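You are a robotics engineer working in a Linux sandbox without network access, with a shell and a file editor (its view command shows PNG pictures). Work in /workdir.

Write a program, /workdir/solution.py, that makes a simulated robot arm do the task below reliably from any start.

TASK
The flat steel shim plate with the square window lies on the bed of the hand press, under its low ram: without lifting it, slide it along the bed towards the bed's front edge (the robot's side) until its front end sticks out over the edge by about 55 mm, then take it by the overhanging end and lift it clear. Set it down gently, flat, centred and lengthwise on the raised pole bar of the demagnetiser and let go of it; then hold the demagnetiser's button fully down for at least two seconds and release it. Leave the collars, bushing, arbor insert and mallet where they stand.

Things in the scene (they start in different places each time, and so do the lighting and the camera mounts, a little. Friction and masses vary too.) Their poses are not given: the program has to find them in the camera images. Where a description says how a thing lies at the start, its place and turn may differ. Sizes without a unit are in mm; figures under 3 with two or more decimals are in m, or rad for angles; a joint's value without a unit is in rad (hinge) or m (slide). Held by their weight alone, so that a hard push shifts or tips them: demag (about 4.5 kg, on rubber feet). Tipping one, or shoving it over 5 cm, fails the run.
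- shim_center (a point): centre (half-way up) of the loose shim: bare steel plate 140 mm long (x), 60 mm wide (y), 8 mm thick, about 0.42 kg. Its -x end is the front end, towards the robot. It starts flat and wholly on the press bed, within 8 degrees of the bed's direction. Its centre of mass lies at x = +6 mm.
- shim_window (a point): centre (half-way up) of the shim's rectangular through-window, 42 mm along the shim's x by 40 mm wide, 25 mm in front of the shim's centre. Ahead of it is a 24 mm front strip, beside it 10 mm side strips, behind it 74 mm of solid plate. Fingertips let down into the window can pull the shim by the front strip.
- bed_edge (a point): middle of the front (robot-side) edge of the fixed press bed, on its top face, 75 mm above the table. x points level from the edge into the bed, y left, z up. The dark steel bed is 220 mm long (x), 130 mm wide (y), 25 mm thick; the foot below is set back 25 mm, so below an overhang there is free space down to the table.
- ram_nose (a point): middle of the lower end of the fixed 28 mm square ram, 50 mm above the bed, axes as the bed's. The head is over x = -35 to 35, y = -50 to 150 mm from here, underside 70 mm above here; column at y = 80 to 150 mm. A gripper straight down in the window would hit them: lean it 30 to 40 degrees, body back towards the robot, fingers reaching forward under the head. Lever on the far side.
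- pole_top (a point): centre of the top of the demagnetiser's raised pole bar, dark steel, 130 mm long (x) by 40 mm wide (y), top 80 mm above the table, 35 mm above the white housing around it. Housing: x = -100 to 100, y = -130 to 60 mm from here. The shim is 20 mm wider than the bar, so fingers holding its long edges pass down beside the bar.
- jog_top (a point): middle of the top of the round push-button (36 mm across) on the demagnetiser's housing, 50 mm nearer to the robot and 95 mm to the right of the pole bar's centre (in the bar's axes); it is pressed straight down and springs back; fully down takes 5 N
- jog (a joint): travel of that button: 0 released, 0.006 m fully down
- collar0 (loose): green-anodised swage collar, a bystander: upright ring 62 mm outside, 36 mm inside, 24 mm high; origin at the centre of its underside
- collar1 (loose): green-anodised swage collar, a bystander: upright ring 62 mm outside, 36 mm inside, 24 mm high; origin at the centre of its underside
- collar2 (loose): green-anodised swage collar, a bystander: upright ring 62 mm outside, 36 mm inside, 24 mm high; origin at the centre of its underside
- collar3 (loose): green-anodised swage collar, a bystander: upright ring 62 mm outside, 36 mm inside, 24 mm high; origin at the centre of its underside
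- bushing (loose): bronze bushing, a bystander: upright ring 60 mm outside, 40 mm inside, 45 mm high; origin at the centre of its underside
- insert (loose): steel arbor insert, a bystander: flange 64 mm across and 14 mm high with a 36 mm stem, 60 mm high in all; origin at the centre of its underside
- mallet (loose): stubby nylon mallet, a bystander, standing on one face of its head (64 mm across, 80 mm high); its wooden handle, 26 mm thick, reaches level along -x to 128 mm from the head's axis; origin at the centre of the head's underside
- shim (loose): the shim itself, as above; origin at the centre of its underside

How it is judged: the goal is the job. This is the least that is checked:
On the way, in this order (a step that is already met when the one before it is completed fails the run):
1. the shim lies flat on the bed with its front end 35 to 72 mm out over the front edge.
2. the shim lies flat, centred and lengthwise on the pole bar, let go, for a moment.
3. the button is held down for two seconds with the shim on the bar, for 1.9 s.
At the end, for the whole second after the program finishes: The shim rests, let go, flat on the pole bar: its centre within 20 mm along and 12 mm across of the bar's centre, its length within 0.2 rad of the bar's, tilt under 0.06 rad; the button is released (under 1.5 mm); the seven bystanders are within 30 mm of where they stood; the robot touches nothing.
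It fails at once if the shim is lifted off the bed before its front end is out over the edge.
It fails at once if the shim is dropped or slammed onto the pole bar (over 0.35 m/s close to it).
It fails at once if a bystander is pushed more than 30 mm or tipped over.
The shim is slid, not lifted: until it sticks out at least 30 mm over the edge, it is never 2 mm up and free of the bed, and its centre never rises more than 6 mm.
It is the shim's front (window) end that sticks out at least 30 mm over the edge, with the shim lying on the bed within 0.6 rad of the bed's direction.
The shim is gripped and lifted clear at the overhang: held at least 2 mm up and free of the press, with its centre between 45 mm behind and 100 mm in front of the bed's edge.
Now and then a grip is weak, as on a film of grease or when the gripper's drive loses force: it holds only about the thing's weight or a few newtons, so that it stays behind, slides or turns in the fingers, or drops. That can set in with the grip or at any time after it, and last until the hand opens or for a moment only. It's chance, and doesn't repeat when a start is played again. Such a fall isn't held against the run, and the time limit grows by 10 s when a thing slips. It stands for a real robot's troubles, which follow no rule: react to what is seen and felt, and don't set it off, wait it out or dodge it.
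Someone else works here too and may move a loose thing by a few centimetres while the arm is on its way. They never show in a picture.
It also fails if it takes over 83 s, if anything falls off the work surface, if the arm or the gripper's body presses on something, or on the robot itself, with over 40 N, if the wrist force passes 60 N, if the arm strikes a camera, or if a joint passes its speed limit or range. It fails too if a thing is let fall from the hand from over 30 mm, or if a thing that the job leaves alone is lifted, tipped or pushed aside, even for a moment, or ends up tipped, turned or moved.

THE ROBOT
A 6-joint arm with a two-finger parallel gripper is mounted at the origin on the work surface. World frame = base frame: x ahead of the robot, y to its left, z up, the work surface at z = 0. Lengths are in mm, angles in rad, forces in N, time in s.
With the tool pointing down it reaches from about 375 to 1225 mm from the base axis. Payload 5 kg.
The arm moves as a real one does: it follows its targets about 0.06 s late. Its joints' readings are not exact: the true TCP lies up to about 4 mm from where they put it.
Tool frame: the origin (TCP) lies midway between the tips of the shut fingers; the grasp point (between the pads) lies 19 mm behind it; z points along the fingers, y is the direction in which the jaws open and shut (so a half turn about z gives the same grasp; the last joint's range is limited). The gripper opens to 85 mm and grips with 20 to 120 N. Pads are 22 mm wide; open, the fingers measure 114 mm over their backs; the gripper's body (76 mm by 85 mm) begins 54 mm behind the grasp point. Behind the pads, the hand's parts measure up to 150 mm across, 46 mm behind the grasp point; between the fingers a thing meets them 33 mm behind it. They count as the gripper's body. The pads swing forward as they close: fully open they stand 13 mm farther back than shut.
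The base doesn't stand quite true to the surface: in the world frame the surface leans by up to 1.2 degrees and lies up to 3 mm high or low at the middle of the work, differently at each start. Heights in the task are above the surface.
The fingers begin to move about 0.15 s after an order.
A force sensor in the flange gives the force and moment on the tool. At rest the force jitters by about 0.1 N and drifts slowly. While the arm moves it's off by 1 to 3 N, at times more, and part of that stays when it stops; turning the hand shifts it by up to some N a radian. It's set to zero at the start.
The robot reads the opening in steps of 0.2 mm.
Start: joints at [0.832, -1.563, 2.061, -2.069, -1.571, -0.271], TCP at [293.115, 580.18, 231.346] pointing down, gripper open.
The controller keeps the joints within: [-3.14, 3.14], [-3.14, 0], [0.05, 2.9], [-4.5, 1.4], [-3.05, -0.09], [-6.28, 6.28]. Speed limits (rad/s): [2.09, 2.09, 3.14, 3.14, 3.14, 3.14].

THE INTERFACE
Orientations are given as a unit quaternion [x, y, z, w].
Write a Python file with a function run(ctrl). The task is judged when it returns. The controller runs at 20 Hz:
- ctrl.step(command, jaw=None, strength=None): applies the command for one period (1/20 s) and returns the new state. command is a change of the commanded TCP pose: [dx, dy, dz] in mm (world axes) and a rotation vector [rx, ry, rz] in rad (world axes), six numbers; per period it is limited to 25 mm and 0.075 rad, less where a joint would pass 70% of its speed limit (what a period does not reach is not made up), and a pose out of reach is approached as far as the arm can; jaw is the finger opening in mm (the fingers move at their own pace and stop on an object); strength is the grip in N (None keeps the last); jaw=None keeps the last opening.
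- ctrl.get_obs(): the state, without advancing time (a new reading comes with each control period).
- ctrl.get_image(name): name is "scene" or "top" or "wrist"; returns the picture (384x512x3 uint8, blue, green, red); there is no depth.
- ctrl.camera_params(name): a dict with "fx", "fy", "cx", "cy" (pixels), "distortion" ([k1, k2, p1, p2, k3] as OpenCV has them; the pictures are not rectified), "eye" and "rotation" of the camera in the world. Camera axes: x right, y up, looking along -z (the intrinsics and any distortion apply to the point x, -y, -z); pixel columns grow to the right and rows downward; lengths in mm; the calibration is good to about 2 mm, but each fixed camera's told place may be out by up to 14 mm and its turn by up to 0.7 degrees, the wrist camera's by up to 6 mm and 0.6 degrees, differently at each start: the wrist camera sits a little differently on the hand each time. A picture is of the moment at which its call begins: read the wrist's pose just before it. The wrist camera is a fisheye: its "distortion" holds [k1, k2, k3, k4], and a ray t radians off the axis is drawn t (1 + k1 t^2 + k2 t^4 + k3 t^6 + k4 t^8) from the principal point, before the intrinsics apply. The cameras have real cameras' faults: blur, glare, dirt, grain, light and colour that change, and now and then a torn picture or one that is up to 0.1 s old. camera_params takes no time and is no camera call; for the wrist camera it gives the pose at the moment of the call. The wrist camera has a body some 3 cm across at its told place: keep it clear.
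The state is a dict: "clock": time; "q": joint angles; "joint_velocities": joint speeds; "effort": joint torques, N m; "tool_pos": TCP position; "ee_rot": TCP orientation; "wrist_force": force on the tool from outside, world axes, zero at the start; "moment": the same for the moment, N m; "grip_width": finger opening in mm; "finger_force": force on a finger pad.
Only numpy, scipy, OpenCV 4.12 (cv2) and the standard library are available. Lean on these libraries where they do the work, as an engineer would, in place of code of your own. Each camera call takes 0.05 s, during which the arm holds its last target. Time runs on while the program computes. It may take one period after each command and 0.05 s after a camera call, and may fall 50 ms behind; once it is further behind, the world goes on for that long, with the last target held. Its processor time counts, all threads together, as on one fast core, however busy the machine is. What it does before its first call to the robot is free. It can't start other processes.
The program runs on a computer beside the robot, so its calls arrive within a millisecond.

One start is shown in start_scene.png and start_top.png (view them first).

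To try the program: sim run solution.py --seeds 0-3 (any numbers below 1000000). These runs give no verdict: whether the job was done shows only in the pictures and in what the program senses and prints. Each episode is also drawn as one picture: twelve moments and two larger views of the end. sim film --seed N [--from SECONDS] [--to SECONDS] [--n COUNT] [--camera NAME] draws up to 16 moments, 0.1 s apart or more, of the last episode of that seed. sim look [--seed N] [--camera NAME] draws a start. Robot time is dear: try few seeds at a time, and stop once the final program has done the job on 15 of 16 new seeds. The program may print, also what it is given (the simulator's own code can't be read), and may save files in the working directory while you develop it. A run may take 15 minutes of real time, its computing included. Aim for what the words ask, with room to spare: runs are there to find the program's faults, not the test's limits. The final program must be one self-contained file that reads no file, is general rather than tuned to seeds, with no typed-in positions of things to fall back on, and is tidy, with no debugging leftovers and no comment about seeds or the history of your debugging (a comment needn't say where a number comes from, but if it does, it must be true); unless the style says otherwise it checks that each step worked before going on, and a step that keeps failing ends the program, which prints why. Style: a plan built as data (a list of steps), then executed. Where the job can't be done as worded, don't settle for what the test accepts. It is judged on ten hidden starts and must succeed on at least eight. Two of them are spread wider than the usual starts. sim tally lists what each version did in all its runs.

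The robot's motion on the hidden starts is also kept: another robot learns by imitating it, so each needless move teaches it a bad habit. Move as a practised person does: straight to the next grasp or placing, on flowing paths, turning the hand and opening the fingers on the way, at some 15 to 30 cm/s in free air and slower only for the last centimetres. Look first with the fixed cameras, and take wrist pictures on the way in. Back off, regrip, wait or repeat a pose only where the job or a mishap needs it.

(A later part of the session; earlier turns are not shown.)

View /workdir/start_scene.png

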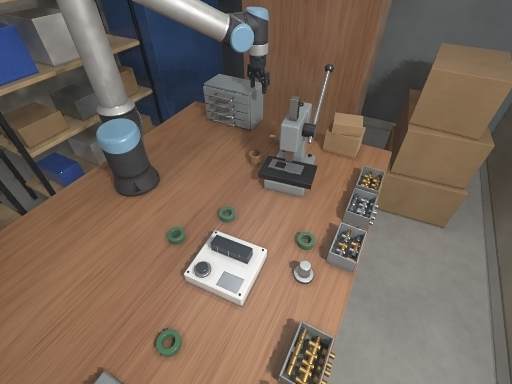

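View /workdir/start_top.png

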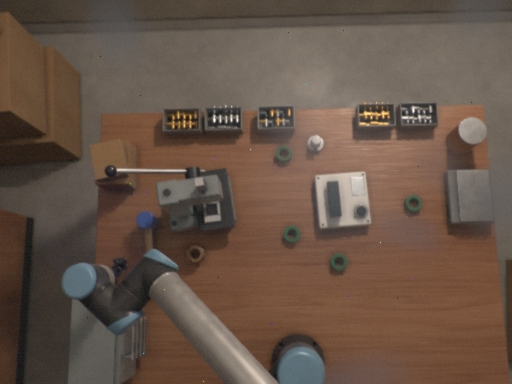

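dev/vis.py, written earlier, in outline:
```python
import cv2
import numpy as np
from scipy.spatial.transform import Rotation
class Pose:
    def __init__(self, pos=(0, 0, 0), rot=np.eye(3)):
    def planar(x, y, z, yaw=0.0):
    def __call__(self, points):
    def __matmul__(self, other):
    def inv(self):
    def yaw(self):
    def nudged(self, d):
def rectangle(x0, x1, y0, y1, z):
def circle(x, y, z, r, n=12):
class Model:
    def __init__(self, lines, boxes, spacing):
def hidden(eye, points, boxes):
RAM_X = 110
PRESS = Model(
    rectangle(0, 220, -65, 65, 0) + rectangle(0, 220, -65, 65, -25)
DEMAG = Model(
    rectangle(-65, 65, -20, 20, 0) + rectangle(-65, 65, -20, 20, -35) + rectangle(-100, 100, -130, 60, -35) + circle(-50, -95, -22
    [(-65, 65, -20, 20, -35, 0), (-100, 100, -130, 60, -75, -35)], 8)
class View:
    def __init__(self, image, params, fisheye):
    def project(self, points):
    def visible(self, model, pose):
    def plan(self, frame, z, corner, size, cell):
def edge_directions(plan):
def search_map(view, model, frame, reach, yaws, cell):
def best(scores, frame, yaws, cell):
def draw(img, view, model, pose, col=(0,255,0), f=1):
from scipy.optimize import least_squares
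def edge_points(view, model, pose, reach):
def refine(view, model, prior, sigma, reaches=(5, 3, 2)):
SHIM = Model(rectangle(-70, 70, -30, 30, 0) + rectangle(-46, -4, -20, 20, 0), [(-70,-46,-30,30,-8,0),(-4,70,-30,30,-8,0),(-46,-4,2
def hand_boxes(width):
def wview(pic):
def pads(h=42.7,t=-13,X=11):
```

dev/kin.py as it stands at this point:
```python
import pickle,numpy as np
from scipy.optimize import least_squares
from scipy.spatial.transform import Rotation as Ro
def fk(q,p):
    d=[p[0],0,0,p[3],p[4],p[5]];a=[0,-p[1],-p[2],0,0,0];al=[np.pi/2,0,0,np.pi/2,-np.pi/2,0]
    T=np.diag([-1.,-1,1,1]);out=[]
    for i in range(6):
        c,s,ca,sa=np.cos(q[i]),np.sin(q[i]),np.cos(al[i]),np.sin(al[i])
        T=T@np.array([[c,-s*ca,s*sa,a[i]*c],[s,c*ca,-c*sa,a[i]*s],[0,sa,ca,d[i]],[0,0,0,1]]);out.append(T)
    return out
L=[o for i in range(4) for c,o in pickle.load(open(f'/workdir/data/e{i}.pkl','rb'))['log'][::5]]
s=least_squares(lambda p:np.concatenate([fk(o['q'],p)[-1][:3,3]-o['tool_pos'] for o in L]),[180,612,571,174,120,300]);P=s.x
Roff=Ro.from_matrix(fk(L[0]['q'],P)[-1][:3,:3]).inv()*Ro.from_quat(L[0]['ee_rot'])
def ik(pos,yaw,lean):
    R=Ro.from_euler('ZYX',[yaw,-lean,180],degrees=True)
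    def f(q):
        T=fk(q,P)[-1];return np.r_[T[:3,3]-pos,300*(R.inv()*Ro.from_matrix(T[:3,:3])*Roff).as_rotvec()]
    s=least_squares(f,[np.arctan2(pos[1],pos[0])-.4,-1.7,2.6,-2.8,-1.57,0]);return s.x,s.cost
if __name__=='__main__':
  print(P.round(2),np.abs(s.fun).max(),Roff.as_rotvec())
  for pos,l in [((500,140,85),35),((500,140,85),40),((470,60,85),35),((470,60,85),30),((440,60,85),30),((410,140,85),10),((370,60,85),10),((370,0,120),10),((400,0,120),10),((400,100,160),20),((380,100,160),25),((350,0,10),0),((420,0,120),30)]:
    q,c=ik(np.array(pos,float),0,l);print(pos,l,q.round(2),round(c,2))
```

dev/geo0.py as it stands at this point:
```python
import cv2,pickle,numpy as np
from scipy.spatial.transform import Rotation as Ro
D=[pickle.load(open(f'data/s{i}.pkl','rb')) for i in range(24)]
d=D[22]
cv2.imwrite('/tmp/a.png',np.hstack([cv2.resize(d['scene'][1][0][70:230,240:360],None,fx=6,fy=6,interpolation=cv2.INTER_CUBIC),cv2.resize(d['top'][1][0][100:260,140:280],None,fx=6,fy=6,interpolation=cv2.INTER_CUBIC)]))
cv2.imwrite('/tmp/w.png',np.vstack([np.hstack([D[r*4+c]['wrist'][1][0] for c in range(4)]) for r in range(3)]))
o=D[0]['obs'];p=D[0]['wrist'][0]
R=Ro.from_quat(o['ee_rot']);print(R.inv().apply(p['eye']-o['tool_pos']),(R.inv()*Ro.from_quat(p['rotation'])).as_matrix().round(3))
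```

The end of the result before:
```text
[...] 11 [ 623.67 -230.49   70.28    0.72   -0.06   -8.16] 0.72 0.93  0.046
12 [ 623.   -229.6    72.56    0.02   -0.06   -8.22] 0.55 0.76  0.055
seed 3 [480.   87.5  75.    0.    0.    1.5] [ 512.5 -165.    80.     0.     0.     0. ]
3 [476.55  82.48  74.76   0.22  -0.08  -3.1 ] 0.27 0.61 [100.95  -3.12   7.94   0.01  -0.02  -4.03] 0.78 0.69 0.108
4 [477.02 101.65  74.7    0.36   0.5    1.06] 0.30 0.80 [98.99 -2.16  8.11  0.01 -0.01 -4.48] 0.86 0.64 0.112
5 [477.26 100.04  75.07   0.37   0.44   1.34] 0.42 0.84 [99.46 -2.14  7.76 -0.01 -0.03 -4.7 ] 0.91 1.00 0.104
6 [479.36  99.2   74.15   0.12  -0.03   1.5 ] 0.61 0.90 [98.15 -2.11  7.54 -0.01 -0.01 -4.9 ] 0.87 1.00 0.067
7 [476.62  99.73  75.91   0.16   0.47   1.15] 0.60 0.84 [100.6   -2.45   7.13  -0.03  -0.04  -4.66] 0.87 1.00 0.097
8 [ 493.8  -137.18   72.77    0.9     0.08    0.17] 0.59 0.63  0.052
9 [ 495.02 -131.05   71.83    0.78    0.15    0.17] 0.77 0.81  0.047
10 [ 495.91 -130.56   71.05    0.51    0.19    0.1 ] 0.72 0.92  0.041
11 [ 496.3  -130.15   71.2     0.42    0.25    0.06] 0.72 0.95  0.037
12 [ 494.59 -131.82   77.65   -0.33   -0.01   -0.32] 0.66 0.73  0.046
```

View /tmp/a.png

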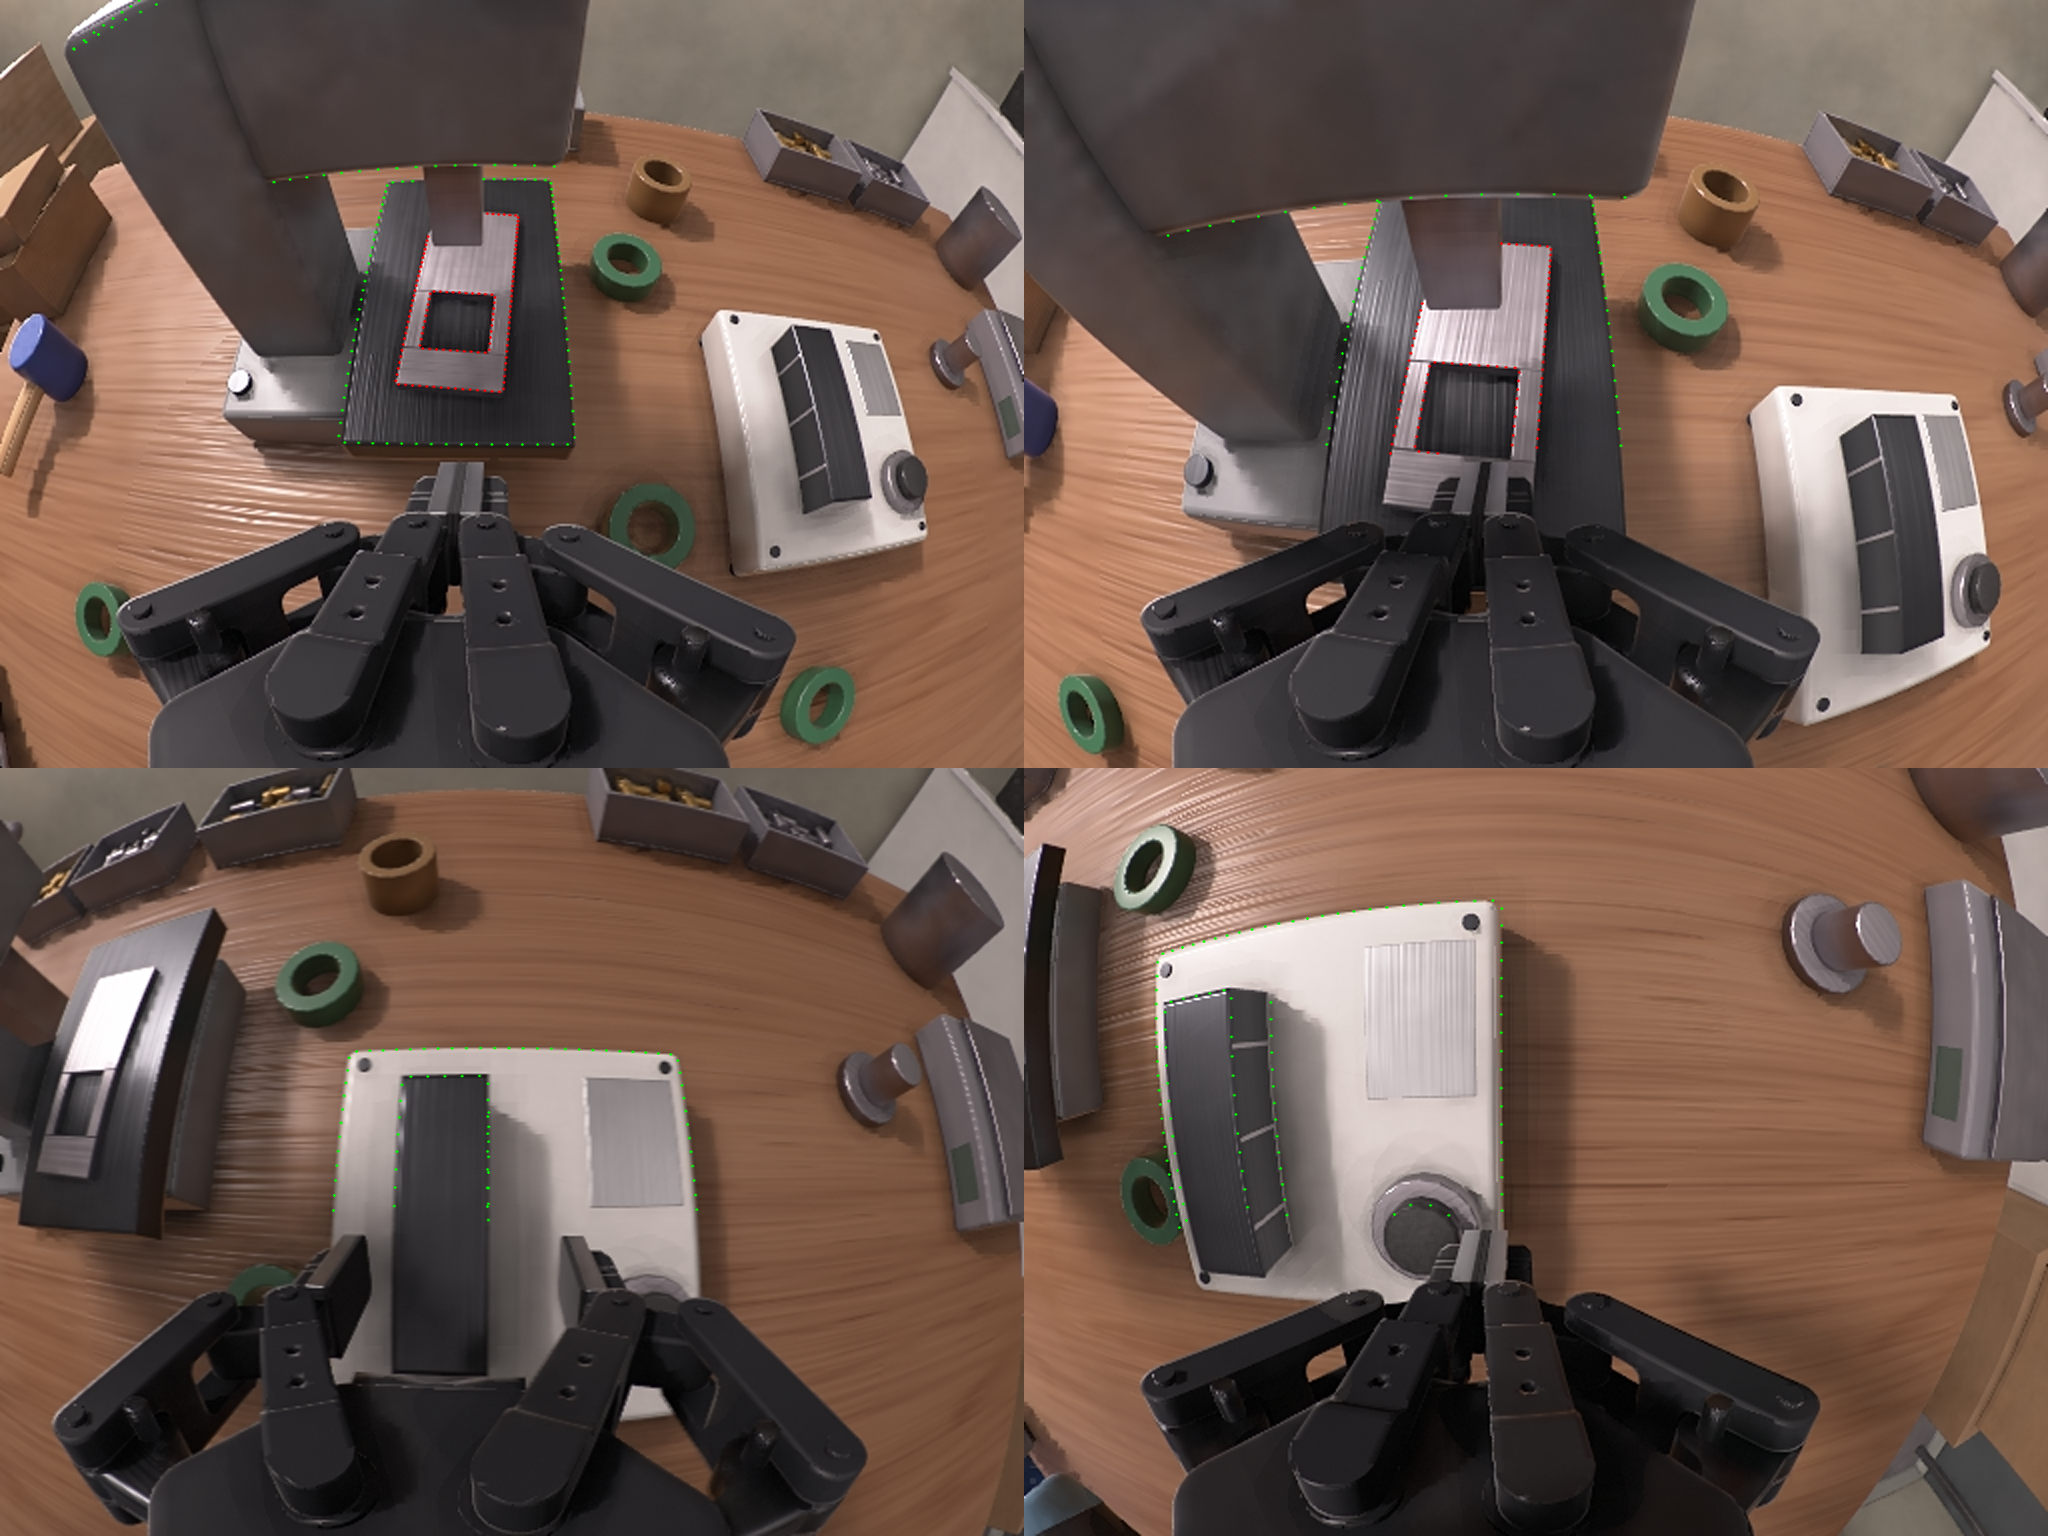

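```bash
cd /workdir; cat > dev/t4.py <<'E'
import sys,pickle,time; sys.path.insert(0,'dev')
from vis import *
np.set_printoptions(precision=2,suppress=True,linewidth=200)
def dmodel(g):
    ins,hz,bz,br,ez,er,x0,x1,y0,y1=g
    return Model(rectangle(-65,65,-20,20,0)+rectangle(-65,65,-20,20,-35)+rectangle(-100+ins,100-ins,-130+ins,60-ins,hz)+circle(-50,-95,bz,br,16)+circle(-50,-95,ez,er,16)+rectangle(x0,x1,y0,y1,-35),[(-65, 65, -20, 20, -35, 0), (-96, 96, -126, 56, -75, -40),(-62,-38,-107,-83,-35,-22)],8.3)
def pmodel(g):
    rx,rz,hx,hz,hy,rw=g
    return Model(rectangle(0,220,-65,65,0)+[((rx,-12,rz),(rx,12,rz)),((rx,rw,53),(rx,rw,95)),((rx,-rw,53),(rx,-rw,95)),((hx,-44,hz),(hx,74,hz)),((hx,hy,128),(hx,hy,208))],
      [(0,220,-65,65,-25,0),(77.5,145,-47,150,122.5,220),(98,124,-13,13,51,310),(75,145,80,150,-50,220)],6.1)
for name,mk,g,ks,sg in (('dm',dmodel,[1.5,-36.5,-20,18,-27,26,15,80,-120,-70],(9,10,11,12),5),('bed',pmodel,[96,50,76,121,-49,14],(5,7),5)):
  V=[];P=[]
  for i in range(4):
    d=pickle.load(open(f'data/e{i}.pkl','rb'));v=wview(d['pics'][0])
    p,q,s=calib(v,pads()); fix=(v.tool.inv@p).inv
    for k in ks:
        v=wview(d['pics'][k]); v.pose=v.tool@fix@v.tool.inv@v.pose; fr=Pose(*d[name]);M=DEMAG if name=='dm' else Model(rectangle(0,220,-65,65,0),PRESS.boxes,6)
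        yaws=np.radians(np.arange(-6,7,2.))
        c,s=best(search_map(v,M,fr,(50,50),yaws,2.5),fr,yaws,2.5)
        p,q=refine(v,M,c,(5,5,6,.012,.012,.04),(8,5,3,2)); V.append(v);P.append(p);v.raw=d['pics'][k][3]
  if name=='dm':
    pl=V[3].plan(P[3],-35,(-110,-140),(440,420),.5); cv2.imwrite('/tmp/b.png',np.clip(pl**2-8,0,255).astype(np.uint8))
  g=np.array(g,float);g0=g.copy()
  for reach in (6,4,3,2,2):
    M=mk(g);obs=[]
    for v,p in zip(V,P):
        pts,f,n,w,c=edge_points(v,M,p,reach); idx=np.array([np.argmin(np.abs(M.points-q).sum(1)) for q in pts]);obs.append((idx,f,n,w))
    B=[(mk(g+.01*e).points-M.points)/.01 for e in np.eye(len(g))];B=np.array(B)
    def res(x):
        pts=M.points+np.tensordot(x[:len(g)],B,1)
        return np.concatenate([((v.project(p.nudged(x[len(g)+6*j:][:6]*[1,1,1,.005,.005,.005])(pts[idx]))-f)*n).sum(1)*w for j,(v,p,(idx,f,n,w)) in enumerate(zip(V,P,obs))]+[(g+x[:len(g)]-g0)/5])
    x=least_squares(res,np.zeros(len(g)+6*len(V)),loss='cauchy',f_scale=.7,max_nfev=8).x
    P=[p.nudged(x[len(g)+6*j:][:6]*[1,1,1,.005,.005,.005]) for j,p in enumerate(P)];g=g+x[:len(g)];print(name,g)
  for p in P: print(np.r_[p.pos,np.degrees(Rotation.from_matrix(p.rot).as_rotvec())])
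  T=[]
  for j in (2,3):
    im=cv2.resize(V[j].raw,None,fx=2,fy=2,interpolation=cv2.INTER_CUBIC);draw(im,V[j],mk(g),P[j],(0,255,0),2);T.append(im)
  cv2.imwrite(f'/tmp/{name}.png',np.hstack(T))
cv2.imwrite('/tmp/a.png',np.vstack([cv2.imread('/tmp/dm.png'),cv2.imread('/tmp/bed.png')]))
E
python3 dev/t4.py
```

View /tmp/a.png

```text
dm [  -0.77  -38.47  -18.35   19.36  -25.84   26.63   11.29   81.85 -121.98  -71.65]
dm [  -0.85  -41.14  -16.47   18.16  -26.33   26.16    9.88   80.77 -121.15  -70.81]
dm [  -0.7   -40.8   -15.5    17.85  -26.     26.18    9.93   80.73 -120.87  -70.83]
dm [  -0.54  -40.43  -15.15   17.73  -26.03   26.28   10.01   80.76 -120.75  -70.84]
dm [  -0.52  -40.38  -15.19   17.72  -25.98   26.28   10.01   80.78 -120.71  -70.84]
[ 486.58 -277.01   73.19   -0.3    -0.75  -12.36]
[ 486.26 -275.94   77.79    1.11   -0.02  -11.68]
[ 486.53 -276.63   77.54    1.44   -0.09  -11.39]
[ 487.06 -276.53   80.3     1.42    0.6   -11.63]
[ 445.39 -163.76   76.46   -1.61    1.12   -0.31]
[ 444.3  -169.99   80.75   -0.25    1.31    0.25]
[ 445.01 -164.47   80.75    0.37    1.03    0.69]
[ 445.03 -164.25   82.53    0.57    1.52    0.78]
[ 608.93 -240.61   72.45   -0.87   -0.5    -8.92]
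[ 623.48 -230.69   74.86    0.63   -0.     -8.3 ]
[ 623.79 -230.94   74.46    0.87   -0.11   -8.08]
[ 624.07 -231.05   75.79    1.44    0.16   -7.99]
[ 493.24 -132.19   75.02    1.32   -1.31    0.44]
[ 494.25 -131.38   74.5     0.97   -1.12    0.23]
[ 494.5  -131.29   74.75    0.95   -1.09    0.26]
[ 494.92 -131.61   78.85    0.77   -0.39    0.01]
bed [ 96.7   50.73  78.4  121.03 -47.56  13.87]
bed [ 96.29  51.09  77.94 121.41 -47.38  13.79]
bed [ 96.59  50.75  78.41 121.07 -47.59  13.8 ]
bed [ 97.42  49.78  79.53 120.25 -48.23  13.92]
bed [ 97.57  49.58  79.06 120.54 -48.1   13.95]
[433.93 195.98  70.23   0.2   -2.15  -8.74]
[439.93 192.24  77.88   1.47   0.85  -8.24]
[434.75 315.94  67.42  -0.19  -1.44   7.09]
[436.71 313.86  74.13   0.66   0.6    7.57]
[545.47 193.4   74.45   1.04   0.31  -7.02]
[544.12 193.92  76.3    0.76   0.56  -7.07]
[479.2   98.64  70.2    1.31  -0.42   1.74]
[477.21  98.25  71.78   1.19  -0.48   1.53]
```

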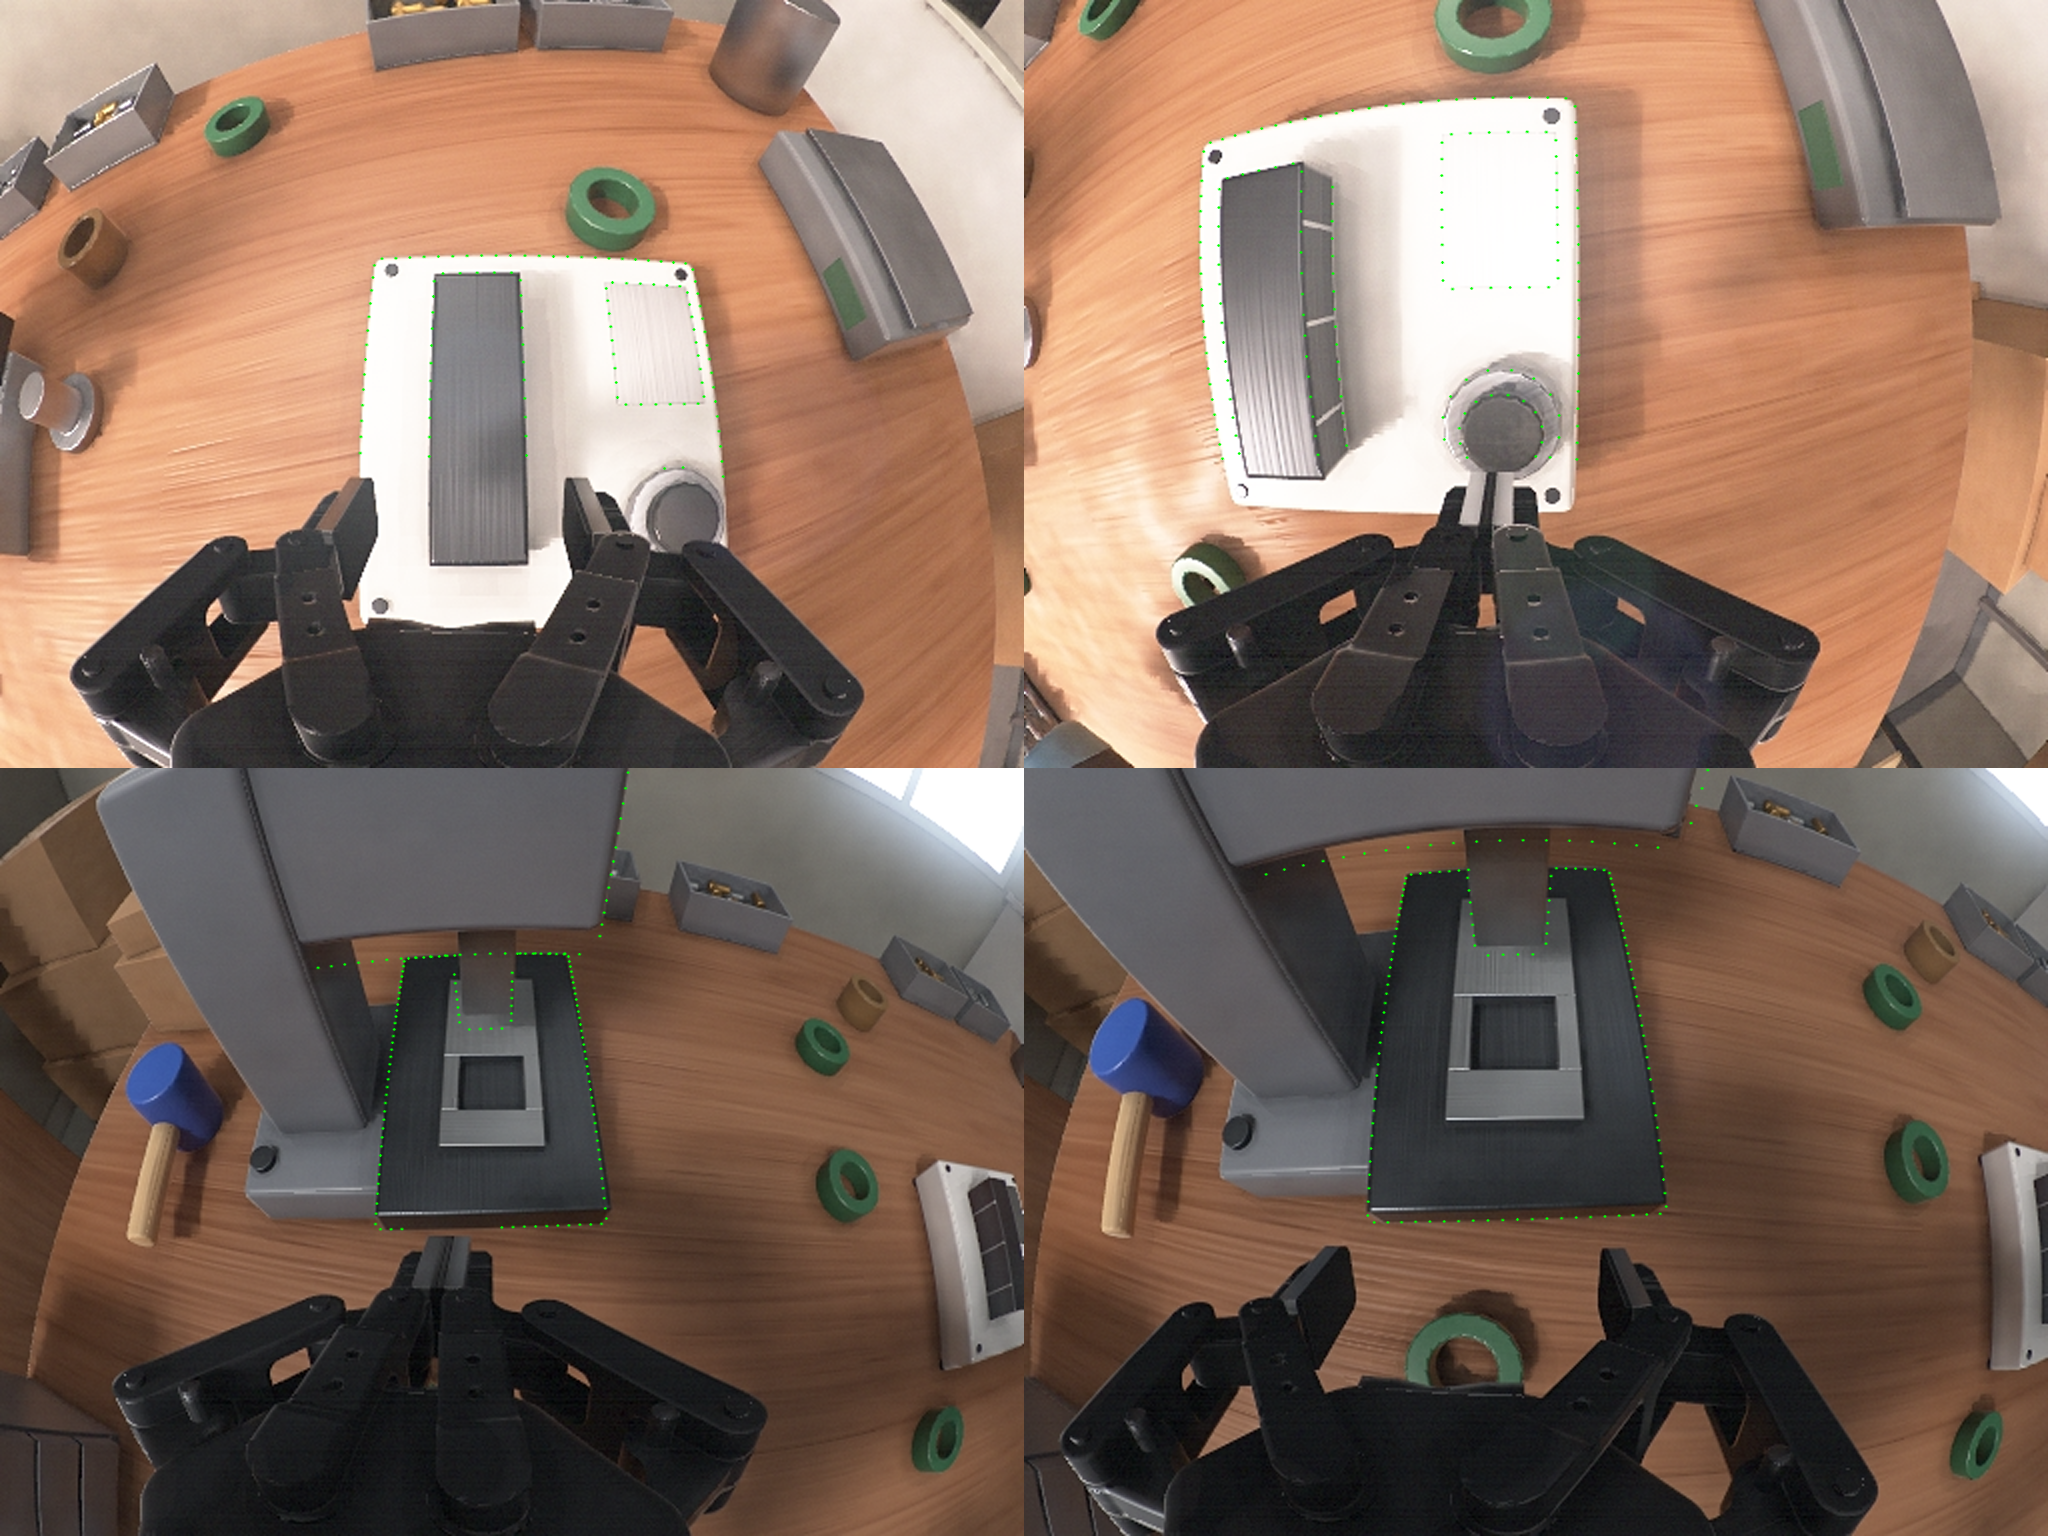

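```bash
cd /workdir; sed -i "s/for name,mk,g,ks,sg in (('dm',dmodel,\[1.5,-36.5,-20,18,-27,26,15,80,-120,-70\],(9,10,11,12),5),/for name,mk,g,ks,sg in (/; s/(5,7),5)):/(4,5,7),5),):/; s/Model(rectangle(0,220,-65,65,0)+/Model(rectangle(0,220,-65,65,0)+rectangle(0,220,-65,65,-25)+/; s/Model(rectangle(0,220,-65,65,0),PRESS.boxes,6)/pmodel(g)/; s/for j in (2,3):/for j in (4,5,1,2):/; s/np.hstack(T))/np.vstack([np.hstack(T[:2]),np.hstack(T[2:])]))/; s/(8,5,3,2))/(5,3,2))/" dev/t4.py; python3 dev/t4.py 2>&1 | head -20
```

View /tmp/bed.png

```text
bed [ 95.79  52.1   82.04 119.57 -49.54  13.82]
bed [ 95.73  52.33  83.72 118.72 -50.14  13.79]
bed [ 95.38  52.47  82.9  118.49 -49.81  13.72]
bed [ 95.67  51.94  84.15 117.57 -50.33  13.73]
bed [ 95.68  51.86  83.67 117.9  -50.16  13.73]
[439.73 192.49  75.92   1.12   0.75  -8.52]
[439.63 192.95  77.08   1.43   0.67  -8.07]
[439.81 192.32  77.82   1.43   0.83  -8.27]
[440.46 314.31  75.84   0.6    2.04   7.43]
[440.6  314.51  75.32   0.4    1.71   7.78]
[441.11 314.53  75.58   0.5    1.69   7.56]
[551.69 179.68  71.88   1.01  -0.71  -9.38]
[545.12 193.59  75.53   0.93   0.66  -7.07]
[544.33 193.88  75.54   0.68   0.36  -7.08]
[479.05  99.78  68.37   1.25  -0.52   1.12]
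[479.47  98.82  69.37   0.98  -0.59   1.67]
[477.78  97.75  68.68   1.12  -1.22   1.66]
```

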